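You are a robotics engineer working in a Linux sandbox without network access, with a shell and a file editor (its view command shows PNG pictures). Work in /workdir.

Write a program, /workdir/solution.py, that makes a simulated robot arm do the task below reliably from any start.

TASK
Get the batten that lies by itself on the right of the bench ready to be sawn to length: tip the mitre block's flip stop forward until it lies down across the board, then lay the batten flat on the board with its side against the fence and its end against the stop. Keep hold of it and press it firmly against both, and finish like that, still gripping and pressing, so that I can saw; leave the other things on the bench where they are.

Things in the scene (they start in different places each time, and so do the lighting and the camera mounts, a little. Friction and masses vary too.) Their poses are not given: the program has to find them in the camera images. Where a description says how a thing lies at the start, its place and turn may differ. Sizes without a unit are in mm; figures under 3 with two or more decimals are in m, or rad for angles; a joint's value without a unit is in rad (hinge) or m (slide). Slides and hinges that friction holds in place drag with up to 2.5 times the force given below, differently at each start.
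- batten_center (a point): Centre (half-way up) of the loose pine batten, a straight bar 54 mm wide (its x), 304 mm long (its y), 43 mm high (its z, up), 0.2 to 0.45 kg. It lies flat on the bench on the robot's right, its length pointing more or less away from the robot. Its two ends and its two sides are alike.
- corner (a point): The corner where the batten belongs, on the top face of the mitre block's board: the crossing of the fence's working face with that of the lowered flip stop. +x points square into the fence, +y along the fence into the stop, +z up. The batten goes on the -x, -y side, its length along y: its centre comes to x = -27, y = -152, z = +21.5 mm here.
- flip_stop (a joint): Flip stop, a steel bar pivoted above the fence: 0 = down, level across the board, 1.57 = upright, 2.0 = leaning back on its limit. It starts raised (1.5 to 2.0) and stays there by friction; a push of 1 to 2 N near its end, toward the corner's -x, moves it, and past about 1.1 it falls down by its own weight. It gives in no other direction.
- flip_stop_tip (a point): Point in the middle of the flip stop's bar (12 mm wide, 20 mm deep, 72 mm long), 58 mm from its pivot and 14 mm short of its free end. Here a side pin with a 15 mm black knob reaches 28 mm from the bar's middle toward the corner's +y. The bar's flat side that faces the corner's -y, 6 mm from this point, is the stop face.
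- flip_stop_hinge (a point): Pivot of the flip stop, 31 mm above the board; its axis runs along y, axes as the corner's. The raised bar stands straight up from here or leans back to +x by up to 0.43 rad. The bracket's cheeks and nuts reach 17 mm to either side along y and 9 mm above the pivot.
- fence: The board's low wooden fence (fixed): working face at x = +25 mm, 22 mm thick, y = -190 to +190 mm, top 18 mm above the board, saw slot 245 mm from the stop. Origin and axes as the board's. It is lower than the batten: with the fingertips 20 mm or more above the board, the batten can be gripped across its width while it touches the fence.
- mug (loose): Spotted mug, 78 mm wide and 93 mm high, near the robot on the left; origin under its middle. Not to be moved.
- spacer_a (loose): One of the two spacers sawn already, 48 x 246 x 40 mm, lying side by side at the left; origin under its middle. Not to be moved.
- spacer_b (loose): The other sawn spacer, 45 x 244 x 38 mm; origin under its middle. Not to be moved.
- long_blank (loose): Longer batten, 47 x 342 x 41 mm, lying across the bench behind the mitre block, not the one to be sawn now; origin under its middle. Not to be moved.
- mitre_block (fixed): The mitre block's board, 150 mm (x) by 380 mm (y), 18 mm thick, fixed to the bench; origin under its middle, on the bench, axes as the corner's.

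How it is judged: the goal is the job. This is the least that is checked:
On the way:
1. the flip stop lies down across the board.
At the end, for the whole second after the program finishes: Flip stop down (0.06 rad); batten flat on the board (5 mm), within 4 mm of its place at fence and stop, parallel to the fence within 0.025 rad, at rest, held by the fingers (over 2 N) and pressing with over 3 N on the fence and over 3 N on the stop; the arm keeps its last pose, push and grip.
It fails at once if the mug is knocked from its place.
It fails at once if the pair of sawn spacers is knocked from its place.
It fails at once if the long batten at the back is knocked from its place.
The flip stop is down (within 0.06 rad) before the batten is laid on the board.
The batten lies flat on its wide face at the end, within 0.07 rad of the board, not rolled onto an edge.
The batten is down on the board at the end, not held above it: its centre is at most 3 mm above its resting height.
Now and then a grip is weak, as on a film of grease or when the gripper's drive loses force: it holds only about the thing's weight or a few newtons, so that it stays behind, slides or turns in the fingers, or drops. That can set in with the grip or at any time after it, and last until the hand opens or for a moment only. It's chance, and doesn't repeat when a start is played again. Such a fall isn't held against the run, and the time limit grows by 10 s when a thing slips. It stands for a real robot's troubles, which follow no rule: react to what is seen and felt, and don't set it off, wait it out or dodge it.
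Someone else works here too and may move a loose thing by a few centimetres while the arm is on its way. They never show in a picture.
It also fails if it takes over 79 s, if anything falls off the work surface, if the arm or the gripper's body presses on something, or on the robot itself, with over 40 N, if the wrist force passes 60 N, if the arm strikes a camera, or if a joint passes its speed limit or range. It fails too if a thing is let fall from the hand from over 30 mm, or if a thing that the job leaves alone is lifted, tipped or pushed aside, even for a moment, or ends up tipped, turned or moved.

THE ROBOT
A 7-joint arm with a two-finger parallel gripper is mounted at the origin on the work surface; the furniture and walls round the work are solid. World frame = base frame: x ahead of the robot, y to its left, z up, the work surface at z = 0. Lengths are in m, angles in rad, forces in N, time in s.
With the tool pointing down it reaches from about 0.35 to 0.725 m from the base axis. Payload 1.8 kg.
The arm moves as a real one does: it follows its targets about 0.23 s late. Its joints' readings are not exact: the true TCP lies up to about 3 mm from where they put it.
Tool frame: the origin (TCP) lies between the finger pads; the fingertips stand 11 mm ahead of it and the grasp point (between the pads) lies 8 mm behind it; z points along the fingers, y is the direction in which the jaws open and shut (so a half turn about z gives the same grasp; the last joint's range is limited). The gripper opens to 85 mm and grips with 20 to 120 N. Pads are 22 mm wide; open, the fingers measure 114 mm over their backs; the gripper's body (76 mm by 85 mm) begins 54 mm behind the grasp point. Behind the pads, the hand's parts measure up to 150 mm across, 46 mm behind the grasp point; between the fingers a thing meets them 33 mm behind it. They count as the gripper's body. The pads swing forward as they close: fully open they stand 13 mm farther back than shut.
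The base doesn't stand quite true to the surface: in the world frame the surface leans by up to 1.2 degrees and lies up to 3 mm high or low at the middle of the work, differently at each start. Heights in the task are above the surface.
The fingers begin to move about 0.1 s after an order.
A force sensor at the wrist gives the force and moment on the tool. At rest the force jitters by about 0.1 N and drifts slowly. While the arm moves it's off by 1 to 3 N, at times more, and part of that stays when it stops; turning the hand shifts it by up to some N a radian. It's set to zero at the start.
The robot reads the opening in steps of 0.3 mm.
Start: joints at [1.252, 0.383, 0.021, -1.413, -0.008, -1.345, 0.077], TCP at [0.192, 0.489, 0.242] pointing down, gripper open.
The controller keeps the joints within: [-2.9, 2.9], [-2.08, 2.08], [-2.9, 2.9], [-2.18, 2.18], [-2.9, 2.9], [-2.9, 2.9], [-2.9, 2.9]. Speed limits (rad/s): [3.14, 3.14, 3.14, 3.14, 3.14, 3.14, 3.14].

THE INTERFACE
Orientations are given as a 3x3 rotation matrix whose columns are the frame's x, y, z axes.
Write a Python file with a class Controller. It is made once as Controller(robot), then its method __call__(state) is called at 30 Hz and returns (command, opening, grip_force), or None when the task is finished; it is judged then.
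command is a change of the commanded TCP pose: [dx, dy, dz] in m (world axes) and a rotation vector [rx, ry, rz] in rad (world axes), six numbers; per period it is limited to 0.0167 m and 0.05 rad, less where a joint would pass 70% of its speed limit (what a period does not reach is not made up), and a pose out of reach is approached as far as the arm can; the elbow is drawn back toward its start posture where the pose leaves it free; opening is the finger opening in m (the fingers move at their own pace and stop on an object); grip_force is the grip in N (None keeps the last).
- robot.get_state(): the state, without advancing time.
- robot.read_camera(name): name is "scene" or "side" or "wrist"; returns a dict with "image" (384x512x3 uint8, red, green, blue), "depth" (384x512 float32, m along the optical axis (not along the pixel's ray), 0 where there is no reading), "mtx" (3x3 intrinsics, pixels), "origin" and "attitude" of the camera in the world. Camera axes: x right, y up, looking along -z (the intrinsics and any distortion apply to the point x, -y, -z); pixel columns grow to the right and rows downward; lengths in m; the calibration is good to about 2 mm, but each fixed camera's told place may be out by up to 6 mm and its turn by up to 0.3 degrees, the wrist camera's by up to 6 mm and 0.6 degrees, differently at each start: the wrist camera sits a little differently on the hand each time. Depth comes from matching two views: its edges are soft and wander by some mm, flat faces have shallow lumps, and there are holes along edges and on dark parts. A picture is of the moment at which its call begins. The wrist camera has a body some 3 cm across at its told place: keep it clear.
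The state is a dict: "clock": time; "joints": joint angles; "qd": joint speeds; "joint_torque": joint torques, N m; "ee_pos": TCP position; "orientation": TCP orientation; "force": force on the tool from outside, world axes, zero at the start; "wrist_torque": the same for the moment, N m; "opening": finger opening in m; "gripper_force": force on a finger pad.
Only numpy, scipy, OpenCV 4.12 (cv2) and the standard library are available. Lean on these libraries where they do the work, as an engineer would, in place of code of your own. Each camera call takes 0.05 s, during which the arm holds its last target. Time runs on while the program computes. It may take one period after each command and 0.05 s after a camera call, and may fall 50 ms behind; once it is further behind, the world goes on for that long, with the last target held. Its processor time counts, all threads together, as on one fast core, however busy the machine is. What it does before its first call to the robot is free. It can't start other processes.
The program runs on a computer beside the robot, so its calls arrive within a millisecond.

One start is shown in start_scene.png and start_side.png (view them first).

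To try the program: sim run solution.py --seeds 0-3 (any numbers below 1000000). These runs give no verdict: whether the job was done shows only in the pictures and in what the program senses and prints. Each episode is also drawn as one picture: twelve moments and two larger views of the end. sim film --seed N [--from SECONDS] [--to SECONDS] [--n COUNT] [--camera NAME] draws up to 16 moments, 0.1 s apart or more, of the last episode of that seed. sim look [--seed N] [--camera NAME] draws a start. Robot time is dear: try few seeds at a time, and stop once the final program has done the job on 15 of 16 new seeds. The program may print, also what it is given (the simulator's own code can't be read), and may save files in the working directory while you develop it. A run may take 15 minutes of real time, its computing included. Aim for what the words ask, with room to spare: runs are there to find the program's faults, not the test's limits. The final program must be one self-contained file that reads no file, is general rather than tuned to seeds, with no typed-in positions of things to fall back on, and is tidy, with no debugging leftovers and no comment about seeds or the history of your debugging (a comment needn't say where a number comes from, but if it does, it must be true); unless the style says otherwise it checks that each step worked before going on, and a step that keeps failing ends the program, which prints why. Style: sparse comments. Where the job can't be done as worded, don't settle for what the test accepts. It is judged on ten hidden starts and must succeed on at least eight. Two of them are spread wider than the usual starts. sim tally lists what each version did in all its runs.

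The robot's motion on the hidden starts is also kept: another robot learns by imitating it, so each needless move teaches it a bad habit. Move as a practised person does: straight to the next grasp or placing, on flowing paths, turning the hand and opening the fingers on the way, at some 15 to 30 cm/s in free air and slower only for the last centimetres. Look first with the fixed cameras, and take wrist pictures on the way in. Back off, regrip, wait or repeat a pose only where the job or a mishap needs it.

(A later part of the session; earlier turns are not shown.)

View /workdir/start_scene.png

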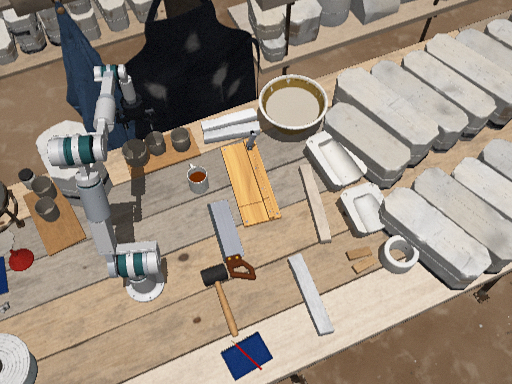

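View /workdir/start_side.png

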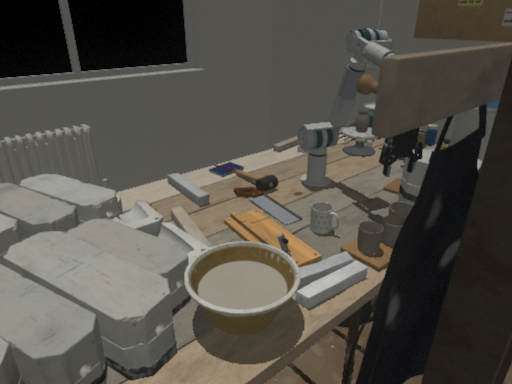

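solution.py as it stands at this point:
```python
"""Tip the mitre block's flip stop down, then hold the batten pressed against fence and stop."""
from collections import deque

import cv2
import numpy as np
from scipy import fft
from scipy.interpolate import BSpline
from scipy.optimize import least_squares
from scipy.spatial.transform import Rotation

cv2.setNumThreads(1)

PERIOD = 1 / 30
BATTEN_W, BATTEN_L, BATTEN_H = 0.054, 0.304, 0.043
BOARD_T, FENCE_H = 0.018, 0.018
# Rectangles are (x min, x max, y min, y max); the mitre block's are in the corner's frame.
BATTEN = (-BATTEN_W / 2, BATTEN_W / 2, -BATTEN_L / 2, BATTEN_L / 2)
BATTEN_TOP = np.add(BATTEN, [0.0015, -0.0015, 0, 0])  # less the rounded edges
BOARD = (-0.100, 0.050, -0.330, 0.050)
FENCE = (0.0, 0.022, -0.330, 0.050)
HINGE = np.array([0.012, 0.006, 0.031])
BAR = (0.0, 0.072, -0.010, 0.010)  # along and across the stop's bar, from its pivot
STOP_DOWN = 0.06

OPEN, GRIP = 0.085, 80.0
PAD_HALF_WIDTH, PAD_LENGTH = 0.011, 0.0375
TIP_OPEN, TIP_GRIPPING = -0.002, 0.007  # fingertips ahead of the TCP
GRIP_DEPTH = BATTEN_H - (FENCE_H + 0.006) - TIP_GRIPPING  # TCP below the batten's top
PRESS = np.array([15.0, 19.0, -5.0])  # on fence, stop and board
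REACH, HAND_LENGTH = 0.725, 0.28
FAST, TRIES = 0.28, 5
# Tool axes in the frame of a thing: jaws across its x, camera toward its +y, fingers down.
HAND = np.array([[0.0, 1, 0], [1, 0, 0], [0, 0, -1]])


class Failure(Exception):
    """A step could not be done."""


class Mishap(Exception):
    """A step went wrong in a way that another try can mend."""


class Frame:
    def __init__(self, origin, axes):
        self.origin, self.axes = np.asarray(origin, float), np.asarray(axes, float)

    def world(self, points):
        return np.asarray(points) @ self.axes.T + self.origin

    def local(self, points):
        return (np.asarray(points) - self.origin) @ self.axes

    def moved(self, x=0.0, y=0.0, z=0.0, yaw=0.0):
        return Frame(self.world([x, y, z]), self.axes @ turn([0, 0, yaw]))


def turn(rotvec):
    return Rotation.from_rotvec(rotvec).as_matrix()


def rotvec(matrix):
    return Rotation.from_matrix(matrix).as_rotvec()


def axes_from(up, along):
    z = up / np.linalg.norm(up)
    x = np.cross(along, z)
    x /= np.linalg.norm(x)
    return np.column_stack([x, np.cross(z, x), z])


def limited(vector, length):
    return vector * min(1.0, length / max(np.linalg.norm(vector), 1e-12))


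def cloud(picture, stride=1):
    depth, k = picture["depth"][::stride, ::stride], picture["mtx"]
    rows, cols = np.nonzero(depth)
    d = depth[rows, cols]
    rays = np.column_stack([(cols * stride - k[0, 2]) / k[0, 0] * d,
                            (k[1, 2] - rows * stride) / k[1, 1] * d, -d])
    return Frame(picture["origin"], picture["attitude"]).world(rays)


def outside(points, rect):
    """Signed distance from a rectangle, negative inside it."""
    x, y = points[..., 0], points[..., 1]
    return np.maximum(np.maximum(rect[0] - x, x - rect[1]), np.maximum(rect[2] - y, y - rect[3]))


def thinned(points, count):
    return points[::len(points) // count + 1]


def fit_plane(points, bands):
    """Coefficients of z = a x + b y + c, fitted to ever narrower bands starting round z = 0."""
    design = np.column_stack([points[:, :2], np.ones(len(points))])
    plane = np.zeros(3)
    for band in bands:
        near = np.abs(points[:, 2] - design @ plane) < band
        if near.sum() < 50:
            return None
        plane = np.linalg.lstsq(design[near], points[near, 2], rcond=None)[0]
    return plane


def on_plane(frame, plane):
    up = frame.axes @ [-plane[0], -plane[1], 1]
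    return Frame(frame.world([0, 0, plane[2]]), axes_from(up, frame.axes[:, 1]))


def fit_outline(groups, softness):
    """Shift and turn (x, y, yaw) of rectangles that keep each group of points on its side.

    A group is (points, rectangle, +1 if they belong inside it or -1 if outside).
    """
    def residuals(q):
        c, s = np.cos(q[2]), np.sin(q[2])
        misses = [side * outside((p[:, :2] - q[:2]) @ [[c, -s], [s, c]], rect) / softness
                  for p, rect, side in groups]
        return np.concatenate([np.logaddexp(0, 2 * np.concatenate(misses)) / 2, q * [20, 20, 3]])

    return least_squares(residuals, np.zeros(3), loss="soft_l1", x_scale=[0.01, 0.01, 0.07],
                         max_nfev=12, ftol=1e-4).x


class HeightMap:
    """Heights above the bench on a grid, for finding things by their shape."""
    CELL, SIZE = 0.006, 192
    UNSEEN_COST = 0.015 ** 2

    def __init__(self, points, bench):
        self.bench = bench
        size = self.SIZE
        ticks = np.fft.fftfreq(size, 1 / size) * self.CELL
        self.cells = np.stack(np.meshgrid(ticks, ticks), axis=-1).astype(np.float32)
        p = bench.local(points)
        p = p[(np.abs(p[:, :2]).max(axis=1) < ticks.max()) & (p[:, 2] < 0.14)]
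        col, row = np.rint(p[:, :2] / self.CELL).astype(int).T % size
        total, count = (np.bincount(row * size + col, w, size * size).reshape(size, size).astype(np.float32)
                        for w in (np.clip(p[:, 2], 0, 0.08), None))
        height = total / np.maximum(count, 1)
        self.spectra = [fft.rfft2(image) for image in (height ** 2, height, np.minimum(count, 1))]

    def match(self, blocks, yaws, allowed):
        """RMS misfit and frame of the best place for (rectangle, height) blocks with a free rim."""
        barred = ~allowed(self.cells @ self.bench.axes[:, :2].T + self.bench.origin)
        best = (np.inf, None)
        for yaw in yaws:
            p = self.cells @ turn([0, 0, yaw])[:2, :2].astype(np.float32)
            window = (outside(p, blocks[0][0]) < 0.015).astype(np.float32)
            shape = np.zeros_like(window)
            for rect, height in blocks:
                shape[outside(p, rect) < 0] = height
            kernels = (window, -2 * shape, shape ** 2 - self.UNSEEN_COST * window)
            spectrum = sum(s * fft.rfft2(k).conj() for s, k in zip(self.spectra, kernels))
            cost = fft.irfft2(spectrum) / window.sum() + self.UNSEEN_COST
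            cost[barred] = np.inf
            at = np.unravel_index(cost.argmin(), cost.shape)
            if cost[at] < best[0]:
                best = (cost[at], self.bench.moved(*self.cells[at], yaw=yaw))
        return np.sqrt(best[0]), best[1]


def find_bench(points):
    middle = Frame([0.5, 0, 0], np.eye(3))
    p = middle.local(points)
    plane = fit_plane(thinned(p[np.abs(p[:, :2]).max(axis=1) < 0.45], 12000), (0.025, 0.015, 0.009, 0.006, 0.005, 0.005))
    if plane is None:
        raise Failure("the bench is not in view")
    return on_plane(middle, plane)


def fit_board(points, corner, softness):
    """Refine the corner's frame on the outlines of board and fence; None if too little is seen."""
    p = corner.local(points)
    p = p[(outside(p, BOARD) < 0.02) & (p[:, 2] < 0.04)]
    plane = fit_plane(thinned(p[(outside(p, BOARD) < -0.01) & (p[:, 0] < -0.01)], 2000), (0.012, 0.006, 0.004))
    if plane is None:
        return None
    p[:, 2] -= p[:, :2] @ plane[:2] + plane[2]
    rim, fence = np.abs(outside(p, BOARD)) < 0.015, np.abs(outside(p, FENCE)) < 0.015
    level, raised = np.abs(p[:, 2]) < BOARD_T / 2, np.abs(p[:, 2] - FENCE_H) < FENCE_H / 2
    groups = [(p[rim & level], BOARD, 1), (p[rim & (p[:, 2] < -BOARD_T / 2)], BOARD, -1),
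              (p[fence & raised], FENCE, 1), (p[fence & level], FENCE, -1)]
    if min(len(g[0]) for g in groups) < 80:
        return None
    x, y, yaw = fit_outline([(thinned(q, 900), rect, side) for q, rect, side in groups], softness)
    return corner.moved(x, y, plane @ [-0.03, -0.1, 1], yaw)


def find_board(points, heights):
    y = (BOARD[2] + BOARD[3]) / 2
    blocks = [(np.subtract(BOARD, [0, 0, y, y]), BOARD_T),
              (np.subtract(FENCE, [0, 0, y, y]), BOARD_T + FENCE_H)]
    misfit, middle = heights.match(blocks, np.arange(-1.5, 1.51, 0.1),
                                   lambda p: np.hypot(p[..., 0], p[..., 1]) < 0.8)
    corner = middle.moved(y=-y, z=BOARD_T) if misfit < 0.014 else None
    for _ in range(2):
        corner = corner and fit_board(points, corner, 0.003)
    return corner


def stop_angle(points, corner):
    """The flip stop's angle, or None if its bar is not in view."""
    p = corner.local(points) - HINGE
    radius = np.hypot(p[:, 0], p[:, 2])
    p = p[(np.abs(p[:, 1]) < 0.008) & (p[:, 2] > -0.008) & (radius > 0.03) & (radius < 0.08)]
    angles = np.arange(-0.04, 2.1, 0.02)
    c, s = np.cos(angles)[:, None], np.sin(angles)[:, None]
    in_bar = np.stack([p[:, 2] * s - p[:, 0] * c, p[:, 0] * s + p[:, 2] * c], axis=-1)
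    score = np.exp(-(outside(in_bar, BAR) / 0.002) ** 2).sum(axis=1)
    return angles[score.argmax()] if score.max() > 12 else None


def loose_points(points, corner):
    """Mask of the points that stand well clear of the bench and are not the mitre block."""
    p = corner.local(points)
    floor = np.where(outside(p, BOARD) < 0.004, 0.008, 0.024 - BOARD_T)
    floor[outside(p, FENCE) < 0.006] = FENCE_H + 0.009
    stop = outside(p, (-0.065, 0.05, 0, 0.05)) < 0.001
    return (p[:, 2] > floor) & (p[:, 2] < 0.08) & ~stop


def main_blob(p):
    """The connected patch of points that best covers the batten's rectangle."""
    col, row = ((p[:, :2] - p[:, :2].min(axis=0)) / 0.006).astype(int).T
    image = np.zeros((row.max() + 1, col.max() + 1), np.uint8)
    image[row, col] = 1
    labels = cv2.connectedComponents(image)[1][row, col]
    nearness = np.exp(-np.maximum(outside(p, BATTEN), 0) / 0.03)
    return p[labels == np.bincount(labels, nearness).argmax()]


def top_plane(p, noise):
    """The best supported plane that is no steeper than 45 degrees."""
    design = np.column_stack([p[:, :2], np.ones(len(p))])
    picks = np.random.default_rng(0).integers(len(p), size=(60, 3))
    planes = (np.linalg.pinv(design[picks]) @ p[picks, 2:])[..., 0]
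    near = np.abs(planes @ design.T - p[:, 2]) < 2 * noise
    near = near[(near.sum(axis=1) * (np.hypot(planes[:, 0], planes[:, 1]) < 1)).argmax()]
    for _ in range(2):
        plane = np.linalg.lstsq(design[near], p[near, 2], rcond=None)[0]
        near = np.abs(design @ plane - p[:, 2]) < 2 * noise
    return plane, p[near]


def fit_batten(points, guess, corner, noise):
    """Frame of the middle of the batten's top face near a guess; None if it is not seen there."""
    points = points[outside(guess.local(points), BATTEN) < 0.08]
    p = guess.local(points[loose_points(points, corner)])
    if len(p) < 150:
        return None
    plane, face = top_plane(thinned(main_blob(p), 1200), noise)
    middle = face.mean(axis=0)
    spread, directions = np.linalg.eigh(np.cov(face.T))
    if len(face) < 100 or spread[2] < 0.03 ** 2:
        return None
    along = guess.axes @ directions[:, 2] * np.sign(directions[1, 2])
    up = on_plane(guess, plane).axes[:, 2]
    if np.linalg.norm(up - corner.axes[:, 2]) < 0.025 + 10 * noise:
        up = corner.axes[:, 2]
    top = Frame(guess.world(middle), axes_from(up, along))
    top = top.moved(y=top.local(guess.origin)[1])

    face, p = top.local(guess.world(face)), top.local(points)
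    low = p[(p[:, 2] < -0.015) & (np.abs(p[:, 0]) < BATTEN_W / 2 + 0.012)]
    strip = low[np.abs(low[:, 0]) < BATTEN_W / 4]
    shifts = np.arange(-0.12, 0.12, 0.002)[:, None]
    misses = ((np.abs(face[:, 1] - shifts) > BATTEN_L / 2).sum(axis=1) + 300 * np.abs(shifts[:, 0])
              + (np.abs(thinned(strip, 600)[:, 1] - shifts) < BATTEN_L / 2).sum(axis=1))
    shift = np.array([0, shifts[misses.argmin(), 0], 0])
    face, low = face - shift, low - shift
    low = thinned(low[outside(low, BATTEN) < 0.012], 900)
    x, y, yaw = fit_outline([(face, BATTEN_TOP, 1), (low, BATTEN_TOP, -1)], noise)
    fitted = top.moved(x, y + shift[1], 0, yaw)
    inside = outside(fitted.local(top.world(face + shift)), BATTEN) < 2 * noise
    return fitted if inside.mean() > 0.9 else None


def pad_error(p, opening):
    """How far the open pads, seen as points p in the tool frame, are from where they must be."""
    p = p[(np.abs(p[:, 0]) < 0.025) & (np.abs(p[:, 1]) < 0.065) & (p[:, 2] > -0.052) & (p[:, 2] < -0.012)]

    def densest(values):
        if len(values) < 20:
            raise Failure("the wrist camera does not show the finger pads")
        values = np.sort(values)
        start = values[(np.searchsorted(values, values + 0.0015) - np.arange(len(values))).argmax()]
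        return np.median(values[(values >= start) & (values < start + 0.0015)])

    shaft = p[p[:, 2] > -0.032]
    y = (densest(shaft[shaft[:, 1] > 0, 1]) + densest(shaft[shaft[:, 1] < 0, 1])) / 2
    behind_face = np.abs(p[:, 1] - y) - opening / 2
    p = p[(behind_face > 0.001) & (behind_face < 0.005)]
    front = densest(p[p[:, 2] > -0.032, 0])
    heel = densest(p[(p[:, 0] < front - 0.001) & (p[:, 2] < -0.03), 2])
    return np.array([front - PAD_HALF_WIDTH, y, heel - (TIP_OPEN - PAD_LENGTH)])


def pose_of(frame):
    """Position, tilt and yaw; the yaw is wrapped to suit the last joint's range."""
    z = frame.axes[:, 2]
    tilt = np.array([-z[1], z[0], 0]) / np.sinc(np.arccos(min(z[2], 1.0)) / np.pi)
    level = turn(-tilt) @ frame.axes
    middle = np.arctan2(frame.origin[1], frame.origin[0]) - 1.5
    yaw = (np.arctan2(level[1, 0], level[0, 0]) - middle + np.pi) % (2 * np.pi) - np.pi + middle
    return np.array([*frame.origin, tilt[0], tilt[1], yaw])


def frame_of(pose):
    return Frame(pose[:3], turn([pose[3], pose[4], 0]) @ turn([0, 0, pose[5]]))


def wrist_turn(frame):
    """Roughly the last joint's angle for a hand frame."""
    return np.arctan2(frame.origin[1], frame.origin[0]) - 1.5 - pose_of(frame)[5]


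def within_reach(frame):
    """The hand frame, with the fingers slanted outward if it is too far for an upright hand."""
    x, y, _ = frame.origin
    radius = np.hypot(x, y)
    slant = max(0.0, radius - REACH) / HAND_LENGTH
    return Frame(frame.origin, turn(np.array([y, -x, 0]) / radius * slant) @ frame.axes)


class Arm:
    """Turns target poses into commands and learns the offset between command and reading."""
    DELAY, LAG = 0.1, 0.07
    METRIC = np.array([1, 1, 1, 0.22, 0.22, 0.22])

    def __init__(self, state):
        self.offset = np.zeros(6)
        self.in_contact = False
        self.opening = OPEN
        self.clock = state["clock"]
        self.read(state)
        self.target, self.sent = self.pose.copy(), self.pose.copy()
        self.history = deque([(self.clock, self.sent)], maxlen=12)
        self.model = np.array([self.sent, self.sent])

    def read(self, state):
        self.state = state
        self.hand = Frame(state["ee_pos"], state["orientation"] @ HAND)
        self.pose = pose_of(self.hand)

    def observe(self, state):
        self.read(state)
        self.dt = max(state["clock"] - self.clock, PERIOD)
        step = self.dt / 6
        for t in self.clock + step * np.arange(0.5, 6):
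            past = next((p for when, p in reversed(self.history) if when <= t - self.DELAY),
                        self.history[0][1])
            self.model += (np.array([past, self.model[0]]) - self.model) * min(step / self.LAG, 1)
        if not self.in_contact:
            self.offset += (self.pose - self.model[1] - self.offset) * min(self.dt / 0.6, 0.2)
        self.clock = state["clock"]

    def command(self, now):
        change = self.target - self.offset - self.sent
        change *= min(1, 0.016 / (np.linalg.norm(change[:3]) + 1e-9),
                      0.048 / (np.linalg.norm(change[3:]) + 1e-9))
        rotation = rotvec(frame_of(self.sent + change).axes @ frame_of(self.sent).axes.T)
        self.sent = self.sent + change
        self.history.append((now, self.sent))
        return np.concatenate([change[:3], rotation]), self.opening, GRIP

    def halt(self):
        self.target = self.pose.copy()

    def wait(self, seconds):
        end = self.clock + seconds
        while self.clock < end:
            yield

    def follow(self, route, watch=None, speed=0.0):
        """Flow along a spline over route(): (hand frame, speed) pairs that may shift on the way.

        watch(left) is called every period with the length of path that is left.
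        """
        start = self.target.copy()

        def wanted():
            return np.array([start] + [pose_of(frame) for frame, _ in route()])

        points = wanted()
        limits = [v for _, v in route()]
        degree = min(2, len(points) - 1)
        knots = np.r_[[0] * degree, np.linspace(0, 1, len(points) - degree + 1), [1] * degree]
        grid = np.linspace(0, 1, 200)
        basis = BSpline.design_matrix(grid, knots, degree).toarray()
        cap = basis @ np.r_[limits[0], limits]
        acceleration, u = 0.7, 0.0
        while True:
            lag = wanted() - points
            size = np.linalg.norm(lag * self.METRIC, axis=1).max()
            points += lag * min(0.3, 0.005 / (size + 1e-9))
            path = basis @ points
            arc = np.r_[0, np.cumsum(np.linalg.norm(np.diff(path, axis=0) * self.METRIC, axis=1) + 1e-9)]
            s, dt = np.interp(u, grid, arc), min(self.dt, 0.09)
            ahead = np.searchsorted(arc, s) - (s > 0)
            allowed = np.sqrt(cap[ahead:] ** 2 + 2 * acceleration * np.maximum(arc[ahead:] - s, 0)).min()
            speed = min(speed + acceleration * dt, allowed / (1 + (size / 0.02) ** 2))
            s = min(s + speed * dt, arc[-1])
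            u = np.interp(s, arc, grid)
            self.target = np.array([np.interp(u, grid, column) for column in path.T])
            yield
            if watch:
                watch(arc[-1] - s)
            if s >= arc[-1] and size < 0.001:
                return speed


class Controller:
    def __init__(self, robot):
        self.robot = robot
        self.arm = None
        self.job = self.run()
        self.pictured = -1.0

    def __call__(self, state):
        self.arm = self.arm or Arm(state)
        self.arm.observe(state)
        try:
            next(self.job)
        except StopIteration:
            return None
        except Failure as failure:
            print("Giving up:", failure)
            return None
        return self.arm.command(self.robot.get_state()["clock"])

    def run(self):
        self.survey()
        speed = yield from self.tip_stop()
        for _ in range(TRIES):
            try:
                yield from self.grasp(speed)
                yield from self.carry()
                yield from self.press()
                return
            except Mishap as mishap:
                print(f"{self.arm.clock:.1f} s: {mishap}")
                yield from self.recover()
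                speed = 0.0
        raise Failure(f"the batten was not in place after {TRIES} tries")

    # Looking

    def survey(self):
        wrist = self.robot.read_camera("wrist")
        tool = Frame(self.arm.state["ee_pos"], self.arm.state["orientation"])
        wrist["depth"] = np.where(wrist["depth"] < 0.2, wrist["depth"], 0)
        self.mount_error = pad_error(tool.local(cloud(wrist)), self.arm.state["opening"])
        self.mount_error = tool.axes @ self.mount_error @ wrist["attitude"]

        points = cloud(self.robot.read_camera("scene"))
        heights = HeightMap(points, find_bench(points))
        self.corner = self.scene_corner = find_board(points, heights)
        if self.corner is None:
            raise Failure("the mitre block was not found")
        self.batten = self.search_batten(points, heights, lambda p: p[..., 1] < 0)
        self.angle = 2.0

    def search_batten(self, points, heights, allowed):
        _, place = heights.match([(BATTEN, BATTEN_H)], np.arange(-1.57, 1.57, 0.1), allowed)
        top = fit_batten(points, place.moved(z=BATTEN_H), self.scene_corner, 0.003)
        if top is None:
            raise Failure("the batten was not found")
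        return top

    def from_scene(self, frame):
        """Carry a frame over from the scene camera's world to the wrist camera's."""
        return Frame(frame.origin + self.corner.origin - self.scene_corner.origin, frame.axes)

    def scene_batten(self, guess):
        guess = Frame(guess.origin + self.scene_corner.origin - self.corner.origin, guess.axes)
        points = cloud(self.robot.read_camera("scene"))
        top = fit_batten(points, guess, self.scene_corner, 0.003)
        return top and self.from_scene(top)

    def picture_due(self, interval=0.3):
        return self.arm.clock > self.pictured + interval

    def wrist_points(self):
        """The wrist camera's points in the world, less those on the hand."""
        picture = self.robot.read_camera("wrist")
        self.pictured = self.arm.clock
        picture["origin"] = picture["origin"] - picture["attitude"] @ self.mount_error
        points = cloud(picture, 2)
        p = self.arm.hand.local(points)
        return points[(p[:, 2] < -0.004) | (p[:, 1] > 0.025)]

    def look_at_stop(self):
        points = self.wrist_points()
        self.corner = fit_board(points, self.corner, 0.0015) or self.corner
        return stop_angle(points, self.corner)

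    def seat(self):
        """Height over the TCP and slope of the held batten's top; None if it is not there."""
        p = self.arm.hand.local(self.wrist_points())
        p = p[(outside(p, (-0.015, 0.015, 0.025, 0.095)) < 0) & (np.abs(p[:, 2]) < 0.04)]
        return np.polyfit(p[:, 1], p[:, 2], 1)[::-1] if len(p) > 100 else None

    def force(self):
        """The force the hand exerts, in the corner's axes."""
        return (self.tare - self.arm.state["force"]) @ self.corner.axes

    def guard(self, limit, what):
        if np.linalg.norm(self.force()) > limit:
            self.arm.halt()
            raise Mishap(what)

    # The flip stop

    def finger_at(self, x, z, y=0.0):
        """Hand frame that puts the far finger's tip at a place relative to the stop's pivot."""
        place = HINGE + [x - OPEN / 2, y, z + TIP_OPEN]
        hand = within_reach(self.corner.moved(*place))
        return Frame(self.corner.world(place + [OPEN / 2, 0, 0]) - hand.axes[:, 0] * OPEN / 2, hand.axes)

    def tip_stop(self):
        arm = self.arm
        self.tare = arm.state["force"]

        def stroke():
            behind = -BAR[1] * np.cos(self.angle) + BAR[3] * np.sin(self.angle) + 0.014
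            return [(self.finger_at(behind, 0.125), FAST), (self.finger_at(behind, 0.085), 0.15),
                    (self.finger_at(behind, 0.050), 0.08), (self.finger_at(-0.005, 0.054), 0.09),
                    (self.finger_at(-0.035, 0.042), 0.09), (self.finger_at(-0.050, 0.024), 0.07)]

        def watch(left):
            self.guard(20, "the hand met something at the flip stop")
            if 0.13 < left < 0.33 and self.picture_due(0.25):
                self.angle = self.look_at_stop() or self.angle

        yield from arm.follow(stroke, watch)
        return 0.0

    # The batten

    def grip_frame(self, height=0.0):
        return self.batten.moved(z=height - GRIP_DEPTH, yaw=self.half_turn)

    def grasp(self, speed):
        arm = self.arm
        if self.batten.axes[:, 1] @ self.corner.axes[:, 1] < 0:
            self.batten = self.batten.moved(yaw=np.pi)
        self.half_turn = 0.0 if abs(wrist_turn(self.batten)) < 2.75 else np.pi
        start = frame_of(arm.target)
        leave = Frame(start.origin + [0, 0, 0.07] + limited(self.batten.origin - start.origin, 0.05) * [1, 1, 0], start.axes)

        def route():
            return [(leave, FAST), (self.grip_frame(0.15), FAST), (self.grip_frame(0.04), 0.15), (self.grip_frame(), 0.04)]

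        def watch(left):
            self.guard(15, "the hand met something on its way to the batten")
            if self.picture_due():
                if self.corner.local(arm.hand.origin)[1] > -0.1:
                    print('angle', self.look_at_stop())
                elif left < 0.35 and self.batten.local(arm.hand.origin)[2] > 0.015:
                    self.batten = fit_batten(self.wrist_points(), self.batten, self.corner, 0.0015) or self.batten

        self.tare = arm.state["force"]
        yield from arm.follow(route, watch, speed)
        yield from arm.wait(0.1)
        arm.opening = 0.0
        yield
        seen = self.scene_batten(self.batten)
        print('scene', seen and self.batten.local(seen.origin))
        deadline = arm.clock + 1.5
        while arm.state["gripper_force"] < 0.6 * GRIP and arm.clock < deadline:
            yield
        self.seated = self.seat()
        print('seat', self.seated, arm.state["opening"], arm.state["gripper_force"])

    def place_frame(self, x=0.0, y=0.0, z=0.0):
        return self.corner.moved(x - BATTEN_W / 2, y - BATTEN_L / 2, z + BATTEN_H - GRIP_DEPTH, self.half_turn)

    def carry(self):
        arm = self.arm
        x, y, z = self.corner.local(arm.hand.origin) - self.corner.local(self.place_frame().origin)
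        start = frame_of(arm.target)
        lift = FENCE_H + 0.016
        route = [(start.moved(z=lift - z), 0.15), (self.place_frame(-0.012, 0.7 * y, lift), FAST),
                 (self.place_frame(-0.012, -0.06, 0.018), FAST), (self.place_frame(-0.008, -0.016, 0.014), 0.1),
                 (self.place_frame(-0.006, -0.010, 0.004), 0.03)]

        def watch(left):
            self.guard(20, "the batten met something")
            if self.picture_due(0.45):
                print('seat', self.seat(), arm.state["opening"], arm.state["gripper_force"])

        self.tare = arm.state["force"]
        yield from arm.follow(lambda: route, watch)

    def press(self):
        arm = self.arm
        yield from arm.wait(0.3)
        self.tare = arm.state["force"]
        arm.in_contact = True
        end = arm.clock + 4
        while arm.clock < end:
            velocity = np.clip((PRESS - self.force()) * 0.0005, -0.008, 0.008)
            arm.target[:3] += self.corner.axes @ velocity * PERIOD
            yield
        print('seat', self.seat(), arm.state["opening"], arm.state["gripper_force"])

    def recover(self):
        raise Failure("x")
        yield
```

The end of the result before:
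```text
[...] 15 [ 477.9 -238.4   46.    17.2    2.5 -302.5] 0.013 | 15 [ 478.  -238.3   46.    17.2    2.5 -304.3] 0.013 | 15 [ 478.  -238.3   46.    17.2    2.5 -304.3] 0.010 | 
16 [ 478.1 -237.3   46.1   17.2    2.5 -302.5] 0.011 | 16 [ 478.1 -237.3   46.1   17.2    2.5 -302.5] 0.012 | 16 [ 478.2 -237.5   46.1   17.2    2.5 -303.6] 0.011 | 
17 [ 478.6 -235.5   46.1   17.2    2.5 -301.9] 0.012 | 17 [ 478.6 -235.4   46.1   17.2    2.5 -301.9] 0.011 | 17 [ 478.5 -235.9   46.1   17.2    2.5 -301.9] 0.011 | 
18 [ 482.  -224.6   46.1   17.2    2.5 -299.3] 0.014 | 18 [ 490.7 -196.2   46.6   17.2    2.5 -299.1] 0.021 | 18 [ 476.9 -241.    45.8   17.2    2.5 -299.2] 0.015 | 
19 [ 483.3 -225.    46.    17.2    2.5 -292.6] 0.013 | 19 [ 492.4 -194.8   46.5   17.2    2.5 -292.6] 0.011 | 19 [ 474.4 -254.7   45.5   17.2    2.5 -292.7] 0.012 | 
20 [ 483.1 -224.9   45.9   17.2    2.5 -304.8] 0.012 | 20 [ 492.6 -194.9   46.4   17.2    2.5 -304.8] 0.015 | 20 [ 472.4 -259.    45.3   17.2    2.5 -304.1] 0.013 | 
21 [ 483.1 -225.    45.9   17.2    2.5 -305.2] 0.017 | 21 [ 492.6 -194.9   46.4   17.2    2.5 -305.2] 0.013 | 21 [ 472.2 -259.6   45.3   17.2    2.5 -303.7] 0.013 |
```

```bash
cd /workdir; sed -i 's/return points\[(p\[:, 2\] < -0.004) | (p\[:, 1\] > 0.025)\]/return points[p[:, 2] < np.where(p[:, 1] > 0.02, 0.035, -0.004)]/' solution.py
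cat > tail.py <<'E'

import pickle, os, time
np.set_printoptions(precision=4,suppress=True,linewidth=170)
class Rec:
    def __init__(s,r): s.r=r;s.pics=[]
    def get_state(s): return s.r.get_state()
    def read_camera(s,n):
        st=s.r.get_state();p=s.r.read_camera(n);s.pics.append((n,dict(p),st));return p
Base=Controller
class Controller(Base):
    def __init__(s,robot):
        s.rec=Rec(robot);super().__init__(s.rec);s.log=[];s.end=None;s.last=None
    def __call__(s,st):
        out=None
        if s.end is None:
            out=super().__call__(st)
            if out is None: s.end=st['clock'];print('END %.2f'%s.end)
        g=s.job;ph=[]
        while g is not None and hasattr(g,'gi_code'): ph.append(g.gi_code.co_name);g=g.gi_yieldfrom
        s.log.append((st,s.arm.target.copy(),s.arm.offset.copy(),'/'.join(ph[1:]),getattr(s,'tare',np.zeros(3)).copy()))
        if s.end is not None:
            if st['clock']>s.end+1.0:
                F=lambda f:pose_of(f)
                print('FINAL F',s.force().round(1),'Tz %.2f'%st['wrist_torque'][2],'hand',(s.corner.local(st['ee_pos'])*1000).round(1),'rot',(rotvec(s.corner.axes.T@s.arm.hand.axes)*1000).round(0),'grip %.0f %.1f'%(st['gripper_force'],st['opening']*1000),'mount',(s.mount_error*1000).round(1),'corner',F(s.corner))
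                s.rec.read_camera('scene');s.rec.read_camera('wrist')
                pickle.dump((s.log,s.rec.pics,s.corner.__dict__),open('data/r%d.pkl'%int(abs(s.rec.pics[1][1]['origin'][0])*1e4),'wb'));print('log r%d'%int(abs(s.rec.pics[1][1]['origin'][0])*1e4))
                return None
            return np.zeros(6),s.last[1],None
        s.last=out
        return out
E
cat > show.py <<'E'
from solution import *
import pickle,sys
np.set_printoptions(precision=1,suppress=True,linewidth=200,formatter={'float':lambda x:'%6.1f'%x})
log,pics,c=pickle.load(open('data/%s.pkl'%sys.argv[1],'rb'));c=Frame(**c)
a,b,n=float(sys.argv[2]),float(sys.argv[3]),int(sys.argv[4])
for st,tg,off,ph,tare in log[::n]:
    if a<=st['clock']<=b:
        print('%5.2f'%st['clock'],c.local(tg[:3])*1000,c.local(st['ee_pos'])*1000,'r',rotvec(c.axes.T@st['orientation']@HAND)*1000,'F',(tare-st['force'])@c.axes,'T',st['wrist_torque']@c.axes*100,'%.1f %.0f'%(st['opening']*1000,st['gripper_force']),ph)
E
cat solution.py tail.py > dbg.py; sim run dbg.py --seeds 0
```

```text
seed 0: ran (16.87 s, 0.86 s of it while the program computed)
  peaks (forces smoothed over 0.04 s; joint_speed as a share of its limit): {'wrist_N': 20.39, 'joint_speed': 0.25}
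  printed:
    angle 0.4
    angle 0.019999999999999997
    angle -0.02
    scene [-0.0054  0.0049  0.0012]
    seat [ 0.0144 -0.0296] 0.052479 89.28445100784302
    seat [ 0.0144 -0.0304] 0.052479 88.68050336837769
    seat [ 0.0143 -0.0289] 0.052479 88.63125085830688
    seat [ 0.0143 -0.0298] 0.052479 88.66479277610779
    seat [ 0.0143 -0.0298] 0.052479 88.64530563354492
    seat [ 0.0143 -0.0054] 0.052479 89.34464693069458
    END 14.24
    FINAL F [15.8 11.3 -6.2] Tz 0.52 hand [ -26.3 -153.8   30.4] rot [-22.  25.  -9.] grip 89 52.5 mount [ 2.3 -3.8  2.6] corner [ 0.6284  0.2651  0.0238  0.0172  0.0022 -0.1888]
    log r1285
seed 0 drawn, picture: /workdir/pics/film_5_0.png
1 run
```

```bash
cd /workdir; python3 show.py r1285 0 20 4
```

View /workdir/pics/film_5_0.png

```text
 0.00 [-475.9  142.8  213.0] [-476.6  143.0  213.1] r [ -13.2    1.7 -175.6] F [   0.0    0.0    0.0] T [  -0.2   -0.2   -0.3] 85.4 0 tip_stop/follow
 0.82 [-455.7  137.5  210.8] [-476.6  143.1  213.2] r [ -13.0    1.8 -173.9] F [   0.2    0.1    0.0] T [   0.9    0.8    0.2] 85.1 0 tip_stop/follow
 0.96 [-428.2  130.3  207.7] [-466.3  141.5  213.6] r [ -11.0   -1.5 -171.3] F [   1.3    0.4   -0.1] T [   1.0    3.7    0.1] 85.1 0 tip_stop/follow
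 1.09 [-392.6  120.9  203.6] [-444.7  136.8  212.6] r [  -8.0   -5.0 -169.3] F [   0.9   -0.4    0.2] T [   0.9    5.1   -0.2] 85.1 0 tip_stop/follow
 1.23 [-356.8  111.5  199.5] [-416.3  129.7  211.4] r [  -3.9   -7.5 -161.3] F [   0.1   -0.1   -0.3] T [  -0.6    2.7   -0.7] 85.1 0 tip_stop/follow
 1.36 [-321.1  102.2  195.3] [-384.1  120.9  207.3] r [  -4.3   -7.5 -151.8] F [   0.8   -1.6    0.7] T [   1.7    2.3    0.1] 85.1 0 tip_stop/follow
 1.49 [-285.6   92.8  191.0] [-351.0  109.5  200.7] r [ -10.9   -4.9 -141.2] F [   0.2   -0.5    0.3] T [  -1.8    1.4   -0.9] 85.1 0 tip_stop/follow
 1.62 [-250.2   83.5  186.6] [-316.4  100.1  195.9] r [ -11.4   -4.1 -129.7] F [   0.4   -0.9   -0.9] T [   0.5    1.0    0.2] 85.1 0 tip_stop/follow
 1.76 [-215.0   74.3  182.1] [-281.5   91.1  191.4] r [ -10.5   -3.3 -118.1] F [   0.8   -0.4    0.9] T [   0.6    1.4    0.2] 85.1 0 tip_stop/follow
 1.89 [-180.0   65.1  177.6] [-245.6   82.2  186.9] r [  -7.8   -4.3 -108.1] F [  -0.4   -0.6   -0.2] T [   1.5    1.8   -0.7] 85.1 0 tip_stop/follow
 2.02 [-145.4   56.0  172.8] [-209.7   72.6  182.5] r [  -6.5   -5.2  -98.5] F [   0.1   -0.5    0.6] T [  -0.2    0.6   -0.3] 85.1 0 tip_stop/follow
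 2.21 [-105.4   42.0  164.5] [-163.6   59.8  176.1] r [  -5.3   -4.2  -85.6] F [   2.0    0.1    0.0] T [   1.1    1.5   -0.4] 85.1 0 tip_stop/follow
 2.34 [ -73.3   31.7  158.1] [-134.0   49.9  171.0] r [  -6.2   -1.9  -70.0] F [   0.5   -0.7    0.2] T [  -2.0    2.3   -0.2] 85.1 0 tip_stop/follow
 2.52 [ -29.0   18.7  149.9] [ -92.5   37.0  162.8] r [  -5.7   -3.3  -46.0] F [   1.5    0.8   -0.2] T [  -3.9    1.6   -0.5] 85.1 0 tip_stop/follow
 2.66 [   1.6    9.8  142.7] [ -62.0   29.4  156.5] r [  -2.4    1.8  -28.3] F [   1.4   -0.7    0.2] T [   2.9    7.0   -0.1] 85.1 0 tip_stop/follow
 2.84 [  18.9    4.6  115.4] [ -16.8   12.5  147.6] r [  -4.5   -2.5  -17.3] F [   1.0    0.5   -0.8] T [  -2.8    3.4    0.5] 85.1 0 tip_stop/follow
 2.98 [  18.9    4.5   96.7] [   6.0    4.3  132.2] r [  -4.8   -3.0  -12.4] F [   0.4    0.6   -0.2] T [  -3.0    1.1    0.0] 85.1 0 tip_stop/follow
 3.11 [  13.0    4.5   84.6] [  14.7    4.1  112.9] r [  -0.3    0.6   -7.7] F [   0.5   -0.7    0.8] T [  -2.8    3.6    0.2] 85.1 0 tip_stop/follow
 3.24 [   1.9    4.5   81.2] [  16.2    5.4   97.7] r [   2.2   -0.8   -3.7] F [   0.5    0.1   -0.0] T [  -0.1    1.0   -0.1] 85.1 0 tip_stop/follow
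 3.38 [  -9.4    4.5   81.2] [   9.9    4.5   83.7] r [  -2.7    4.6    0.0] F [   0.9    1.0    1.1] T [  -3.3   -0.5    1.2] 85.1 0 tip_stop/follow
 3.51 [ -20.8    4.5   81.7] [   1.8    5.2   78.9] r [  -6.9   -0.8    5.9] F [  -1.6   -0.8   -1.6] T [   5.9  -41.1    1.9] 85.1 1 tip_stop/follow
 3.64 [ -32.5    4.6   81.2] [  -8.9    4.9   78.1] r [  -2.7    1.9    2.0] F [   0.0   -0.1   -0.1] T [   5.9  -20.8    2.6] 85.1 1 tip_stop/follow
 3.77 [ -44.2    4.6   79.2] [ -20.1    4.5   77.9] r [  -3.5    0.9    1.2] F [  -0.4    0.1   -1.5] T [   3.8  -27.0    1.1] 85.1 1 tip_stop/follow
 3.91 [ -55.4    4.6   74.9] [ -31.7    4.5   77.8] r [  -2.9   -0.0    1.1] F [  -0.3   -0.3   -1.2] T [  -1.0  -19.4    0.3] 85.1 1 tip_stop/follow
 4.04 [ -65.2    4.6   68.4] [ -44.2    5.0   75.3] r [  -1.3    2.2   -8.9] F [   0.5   -0.1   -1.1] T [  -2.9   -7.7   -0.1] 85.1 0 tip_stop/follow
 4.17 [ -73.4    4.6   60.9] [ -55.9    5.3   70.5] r [  -0.7    4.0  -11.2] F [   0.6    0.4   -0.2] T [  -1.6   -4.8    0.4] 85.1 0 tip_stop/follow
 4.31 [ -80.2    4.7   53.5] [ -66.5    5.9   65.1] r [   0.4    4.5   -6.3] F [   0.7    0.0    0.6] T [  -2.3    0.1    0.6] 85.1 0 tip_stop/follow
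 4.49 [ -80.2   -2.2   61.9] [ -79.5    8.2   58.1] r [   4.1    6.6    0.0] F [   0.6   -0.9    0.6] T [   5.1    9.1    0.5] 85.1 0 grasp/follow
 4.62 [ -79.6  -18.2   76.6] [ -80.8    3.4   58.8] r [   0.3    1.7    0.9] F [  -0.5    0.5    0.5] T [  -1.8    3.1    0.1] 85.1 0 grasp/follow
 4.81 [ -78.0  -59.6  100.3] [ -79.9  -12.6   72.8] r [   1.0   -1.9   -1.0] F [  -0.0    0.8    0.1] T [  -0.3    5.4   -0.0] 85.1 0 grasp/follow
 4.94 [ -76.6  -94.5  113.3] [ -80.1  -31.4   85.1] r [   4.6    2.0   -6.1] F [  -0.1   -1.4   -0.0] T [   8.8   10.7   -0.9] 85.1 0 grasp/follow
 5.12 [ -74.6 -144.0  126.4] [ -75.1  -78.2  106.3] r [  -1.0   -2.8  -16.3] F [   1.2    0.8    0.5] T [  -1.7    3.4    0.4] 85.1 0 grasp/follow
 5.26 [ -73.1 -180.6  133.6] [ -73.4 -110.1  116.6] r [  -0.1   -2.7  -25.1] F [  -1.1    0.5   -0.4] T [   0.8    2.0    0.0] 85.1 0 grasp/follow
 5.39 [ -71.6 -217.4  139.3] [ -73.3 -145.5  126.3] r [   0.1   -1.7  -29.3] F [   0.2   -0.5    0.9] T [  -1.1    2.3   -0.0] 85.1 0 grasp/follow
 5.53 [ -70.1 -254.4  143.8] [ -71.2 -184.9  134.1] r [  -1.2   -2.6  -40.6] F [  -0.5    0.7   -0.9] T [  -2.3    2.6   -0.1] 85.1 0 grasp/follow
 5.71 [ -68.0 -305.4  148.6] [ -69.9 -234.7  141.7] r [  -1.5   -2.0  -52.4] F [  -1.4    1.2   -0.9] T [  -1.0    2.0   -0.1] 85.1 0 grasp/follow
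 5.84 [ -66.4 -342.5  151.0] [ -69.2 -267.2  145.3] r [  -0.6   -1.2  -60.1] F [  -1.4    0.7    0.4] T [  -0.6    2.7   -0.4] 85.1 0 grasp/follow
 6.03 [ -64.3 -393.2  152.3] [ -66.8 -321.9  149.8] r [  -1.3   -1.4  -77.7] F [  -0.7   -0.3   -0.9] T [  -0.7    2.4   -0.0] 85.1 0 grasp/follow
 6.16 [ -62.8 -429.4  150.9] [ -66.5 -355.6  151.0] r [   2.0    0.5  -91.3] F [  -0.0   -0.8    0.5] T [   6.4    2.9   -0.8] 85.1 0 grasp/follow
 6.34 [ -58.3 -474.3  143.6] [ -67.1 -408.4  151.7] r [  -1.7    2.6 -104.0] F [  -0.5    0.8   -0.5] T [  -1.9    0.8    0.4] 85.1 0 grasp/follow
 6.47 [ -54.7 -507.3  130.2] [ -65.2 -440.9  149.0] r [   2.5    2.7 -112.8] F [  -0.2   -1.2   -0.4] T [   7.8    2.0   -0.6] 85.1 0 grasp/follow
 6.71 [ -54.5 -518.7   91.2] [ -60.8 -500.5  131.3] r [  -7.4    4.2 -113.3] F [  -1.3    1.6    0.0] T [ -12.0    4.6   -0.7] 85.1 0 grasp/follow
 6.84 [ -55.1 -518.4   67.5] [ -56.1 -511.6  116.7] r [  -0.2   -1.8 -115.7] F [  -1.3    0.6   -0.8] T [  -2.4    2.6    0.2] 85.1 0 grasp/follow
 7.03 [ -55.2 -518.4   42.1] [ -52.4 -514.7   84.4] r [   2.3   -5.0 -108.3] F [  -1.1    0.5    0.4] T [  -0.8    2.2    1.3] 85.1 0 grasp/follow
 7.16 [ -55.3 -518.3   29.4] [ -52.4 -517.1   63.7] r [   1.2   -5.0 -109.3] F [  -1.1   -0.8   -1.1] T [  -1.2    1.3    0.1] 85.1 0 grasp/follow
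 7.34 [ -54.7 -518.4   17.0] [ -53.4 -517.7   39.8] r [   1.3   -2.2 -111.1] F [  -1.6    0.5    0.2] T [  -0.9    2.7    0.1] 85.1 0 grasp/follow
 7.47 [ -54.6 -518.4   14.7] [ -54.0 -517.7   26.5] r [   2.0    0.3 -113.5] F [  -0.9   -0.3    0.4] T [  -0.4    1.2   -0.9] 85.1 0 grasp/wait
 7.66 [ -54.6 -518.4   14.7] [ -54.8 -518.2   16.0] r [   1.2    2.9 -114.1] F [  -1.0   -0.1    0.3] T [  -0.1    0.9    0.4] 83.7 0 grasp
 7.79 [ -54.6 -518.4   14.7] [ -54.9 -518.4   13.6] r [   0.8    3.0 -114.3] F [  -1.2   -0.3    0.3] T [  -0.6    0.6   -0.3] 65.9 0 grasp
 7.97 [ -54.5 -518.1   22.3] [ -54.5 -518.9   13.5] r [  -0.5    2.3 -111.8] F [   1.2    0.2   -8.7] T [  29.8   -8.0   -1.0] 52.5 91 carry/follow
 8.11 [ -53.9 -514.0   39.7] [ -54.7 -518.7   13.6] r [  -0.4    2.9 -113.0] F [  -0.8    2.0    5.0] T [  -2.5  -22.1   -0.2] 52.5 89 carry/follow
 8.24 [ -52.1 -501.1   55.9] [ -60.2 -515.8   21.2] r [   3.3   18.2 -114.7] F [   1.4    1.6    7.4] T [  -5.5    6.3    0.3] 52.5 89 carry/follow
 8.38 [ -49.1 -479.8   64.3] [ -56.3 -513.2   38.3] r [  -0.1    6.2 -112.8] F [   1.2    2.7    7.4] T [  -2.7    2.7   -0.1] 52.5 89 carry/follow
 8.56 [ -44.3 -442.7   65.1] [ -50.2 -491.3   55.6] r [   0.8   -1.1  -91.7] F [   1.1    2.2    6.8] T [  -5.3    5.3    0.1] 52.5 89 carry/follow
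 8.69 [ -41.7 -410.6   63.8] [ -45.9 -466.4   61.6] r [   1.2   -2.8  -65.1] F [   1.4    2.0    6.9] T [  -3.8    3.8   -0.9] 52.5 89 carry/follow
 8.82 [ -40.0 -375.7   61.8] [ -40.6 -435.7   64.4] r [   1.2   -6.1  -37.8] F [   1.2    1.5    8.2] T [  -5.0    2.1   -0.3] 52.5 89 carry/follow
 9.01 [ -39.0 -325.5   58.2] [ -37.2 -390.5   64.4] r [   8.0   -6.2  -10.4] F [   1.4    0.2    6.4] T [  16.4    4.9    1.4] 52.5 89 carry/follow
 9.14 [ -39.0 -288.2   55.2] [ -37.2 -361.4   63.4] r [   2.0   -4.0   -1.7] F [   0.8    1.8    7.3] T [   2.2    1.5    0.4] 52.5 89 carry/follow
 9.28 [ -38.8 -251.5   52.2] [ -38.1 -322.2   61.0] r [   3.0   -4.3   -5.7] F [   1.3    1.5    6.6] T [  -1.1    4.6   -1.3] 52.5 89 carry/follow
 9.46 [ -37.8 -204.2   48.2] [ -40.7 -268.7   55.9] r [   7.0    0.6    3.8] F [   1.6    0.8    6.6] T [   9.0    5.6    0.5] 52.5 89 carry/follow
 9.59 [ -35.8 -178.2   45.1] [ -38.4 -240.2   53.4] r [   2.2   -2.6    3.2] F [   0.1    1.6    6.2] T [   0.1    4.0    0.7] 52.5 89 carry/follow
 9.72 [ -33.9 -165.5   39.1] [ -37.6 -205.5   49.6] r [   3.3   -2.6   -0.8] F [   1.7    1.3    7.8] T [   2.7    2.8   -1.2] 52.5 89 carry/follow
 9.91 [ -33.0 -162.0   35.0] [ -36.5 -175.7   42.6] r [   1.4   -1.4   12.3] F [   1.8    1.0    7.1] T [   2.3    3.1    0.6] 52.5 89 press/wait
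10.04 [ -33.0 -162.0   35.0] [ -35.3 -169.0   37.4] r [  -1.3    1.8    4.1] F [   2.0    0.7    7.4] T [   2.7    5.4    0.2] 52.5 89 press/wait
10.18 [ -33.0 -162.0   35.0] [ -34.2 -166.5   34.7] r [  -4.0    2.7    0.1] F [   1.2    1.2    7.0] T [  -1.1    1.2    0.6] 52.5 89 press/wait
10.31 [ -32.2 -161.2   34.7] [ -33.6 -165.1   33.7] r [  -3.7    2.7   -2.7] F [  -0.3    0.5    0.5] T [  -1.8    3.2    0.7] 52.5 89 press
10.44 [ -31.2 -160.1   34.4] [ -32.9 -163.6   33.3] r [  -2.8    2.1   -3.4] F [   0.1   -0.3    0.0] T [  -0.5    3.2   -0.5] 52.5 89 press
10.57 [ -30.2 -159.1   34.1] [ -31.9 -162.1   32.9] r [  -2.0    1.3   -3.7] F [   0.2    0.3    0.0] T [  -1.9    4.0    1.0] 52.5 89 press
10.71 [ -29.2 -158.0   33.7] [ -30.9 -160.8   32.6] r [  -1.7    0.8   -3.5] F [  -0.2    0.3    0.1] T [  -0.7    4.2    1.0] 52.5 89 press
10.84 [ -28.2 -156.9   33.4] [ -30.1 -159.7   32.2] r [  -1.8    1.4   -3.5] F [  -0.1    0.2    0.2] T [  -0.5    4.9    0.9] 52.5 89 press
10.97 [ -27.2 -155.9   33.0] [ -29.2 -158.7   31.9] r [  -2.0    1.6   -3.4] F [  -0.2    0.4    0.2] T [  -1.7    3.8    1.0] 52.5 89 press
11.11 [ -26.2 -154.8   32.7] [ -28.2 -157.6   31.5] r [  -2.0    1.7   -3.4] F [   0.2    0.4    0.5] T [  -1.0    4.1    1.1] 52.5 89 press
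11.24 [ -25.2 -153.7   32.3] [ -27.3 -156.5   31.1] r [  -2.0    1.9   -4.7] F [   0.1    0.1    0.7] T [  -1.5    4.0   -0.7] 52.5 89 press
11.38 [ -24.3 -152.7   31.9] [ -26.7 -155.6   30.8] r [  -2.5    3.3   -8.2] F [   0.3    0.6    0.6] T [  -2.2    6.5    0.5] 52.5 89 press
11.51 [ -23.3 -151.6   31.6] [ -26.7 -154.9   30.5] r [  -3.5    6.3   -8.2] F [   1.1    0.8   -0.1] T [  -0.8   23.4    0.5] 52.5 89 press
11.64 [ -22.5 -150.5   31.4] [ -26.6 -153.9   29.9] r [  -2.8    8.5   -8.1] F [   4.6    2.3   -3.5] T [  -9.2   79.1    1.0] 52.5 89 press
11.78 [ -21.9 -149.5   31.4] [ -26.6 -153.9   29.9] r [  -4.5   10.6   -8.1] F [   7.5    3.6   -7.0] T [ -28.6  134.6   -1.7] 52.5 89 press
11.91 [ -21.5 -148.5   31.6] [ -26.5 -153.9   29.9] r [  -5.7   12.8   -8.1] F [   9.6    4.7   -8.9] T [ -40.1  166.3    0.6] 52.5 90 press
12.04 [ -21.2 -147.6   31.9] [ -26.5 -153.9   30.0] r [  -5.9   14.9   -8.1] F [  11.0    5.2   -9.8] T [ -47.7  192.4    0.4] 52.5 90 press
12.18 [ -21.0 -146.7   32.2] [ -26.5 -153.9   30.0] r [  -6.2   16.7   -8.1] F [  11.9    5.8  -10.0] T [ -55.5  210.5   -0.3] 52.5 90 press
12.31 [ -20.8 -145.8   32.6] [ -26.4 -153.9   30.1] r [  -6.3   18.4   -8.1] F [  12.9    5.8  -10.2] T [ -58.5  225.5    0.1] 52.5 90 press
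12.44 [ -20.7 -144.9   32.9] [ -26.4 -153.9   30.1] r [  -7.7   19.3   -8.0] F [  13.3    6.1   -9.6] T [ -63.6  230.9   -0.3] 52.5 90 press
12.57 [ -20.6 -144.1   33.2] [ -26.4 -153.9   30.1] r [  -8.4   20.2   -8.0] F [  13.1    6.6   -9.1] T [ -62.6  235.6    0.5] 52.5 90 press
12.71 [ -20.5 -143.3   33.4] [ -26.4 -153.9   30.2] r [  -9.6   20.9   -8.2] F [  13.2    6.8   -8.3] T [ -61.9  239.6    6.4] 52.5 90 press
12.84 [ -20.4 -142.5   33.6] [ -26.4 -153.9   30.2] r [ -10.8   21.5   -8.3] F [  13.4    7.1   -7.9] T [ -61.6  243.9   12.6] 52.5 90 press
12.97 [ -20.3 -141.7   33.8] [ -26.4 -153.9   30.2] r [ -11.9   22.1   -8.5] F [  13.7    7.4   -7.2] T [ -61.2  249.9   17.4] 52.5 90 press
13.11 [ -20.2 -140.9   33.9] [ -26.4 -153.9   30.2] r [ -13.0   22.6   -8.6] F [  13.8    7.6   -6.9] T [ -60.5  255.4   25.0] 52.5 90 press
13.24 [ -20.1 -140.2   34.0] [ -26.4 -153.9   30.3] r [ -14.1   23.1   -8.8] F [  14.2    8.1   -6.8] T [ -60.5  261.2   29.8] 52.5 89 press
13.38 [ -20.1 -139.5   34.1] [ -26.3 -153.9   30.3] r [ -15.1   23.6   -8.9] F [  14.4    8.4   -6.5] T [ -59.4  267.8   34.8] 52.5 89 press
13.51 [ -20.1 -138.8   34.2] [ -26.3 -153.9   30.3] r [ -16.3   23.9   -9.0] F [  14.9    8.8   -6.4] T [ -61.9  274.7   37.6] 52.5 89 press
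13.64 [ -20.1 -138.2   34.3] [ -26.3 -153.9   30.3] r [ -17.5   24.3   -9.1] F [  15.1    9.6   -6.2] T [ -66.6  278.3   37.8] 52.5 89 press
13.78 [ -20.1 -137.5   34.4] [ -26.3 -153.9   30.3] r [ -18.7   24.6   -9.1] F [  15.4   10.0   -6.5] T [ -70.0  282.0   39.4] 52.5 89 press
13.91 [ -20.1 -137.0   34.5] [ -26.3 -153.8   30.3] r [ -19.7   24.8   -9.1] F [  15.6   10.4   -6.6] T [ -72.2  285.8   40.2] 52.5 89 press
14.04 [ -20.2 -136.4   34.6] [ -26.3 -153.8   30.4] r [ -20.8   25.0   -9.1] F [  15.8   10.6   -6.3] T [ -76.0  288.9   41.1] 52.5 89 press
14.18 [ -20.2 -135.9   34.7] [ -26.3 -153.8   30.4] r [ -21.8   25.1   -9.1] F [  16.0   11.1   -6.1] T [ -78.6  291.2   41.8] 52.5 89 press
14.36 [ -20.3 -135.7   34.7] [ -26.3 -153.8   30.4] r [ -23.0   25.2   -9.2] F [  16.1   11.8   -5.9] T [ -82.2  293.5   43.3] 52.5 89 
14.49 [ -20.3 -135.7   34.7] [ -26.3 -153.8   30.4] r [ -23.4   25.3   -9.1] F [  16.0   11.8   -5.9] T [ -84.8  294.6   43.6] 52.5 89 
14.62 [ -20.3 -135.7   34.7] [ -26.3 -153.8   30.4] r [ -23.5   25.3   -9.2] F [  16.0   12.1   -5.8] T [ -83.4  294.6   44.0] 52.5 89 
14.76 [ -20.3 -135.7   34.7] [ -26.3 -153.8   30.4] r [ -23.5   25.4   -9.2] F [  16.0   12.0   -5.9] T [ -83.2  294.7   44.4] 52.5 89 
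14.89 [ -20.3 -135.7   34.7] [ -26.3 -153.8   30.4] r [ -23.6   25.4   -9.2] F [  16.2   11.9   -6.4] T [ -83.6  295.2   44.8] 52.5 89 
15.03 [ -20.3 -135.7   34.7] [ -26.3 -153.8   30.4] r [ -23.6   25.4   -9.2] F [  16.2   12.1   -6.1] T [ -82.8  295.2   44.0] 52.5 89 
15.16 [ -20.3 -135.7   34.7] [ -26.3 -153.8   30.4] r [ -23.6   25.4   -9.2] F [  16.1   11.9   -5.9] T [ -82.4  295.8   45.5] 52.5 89
```

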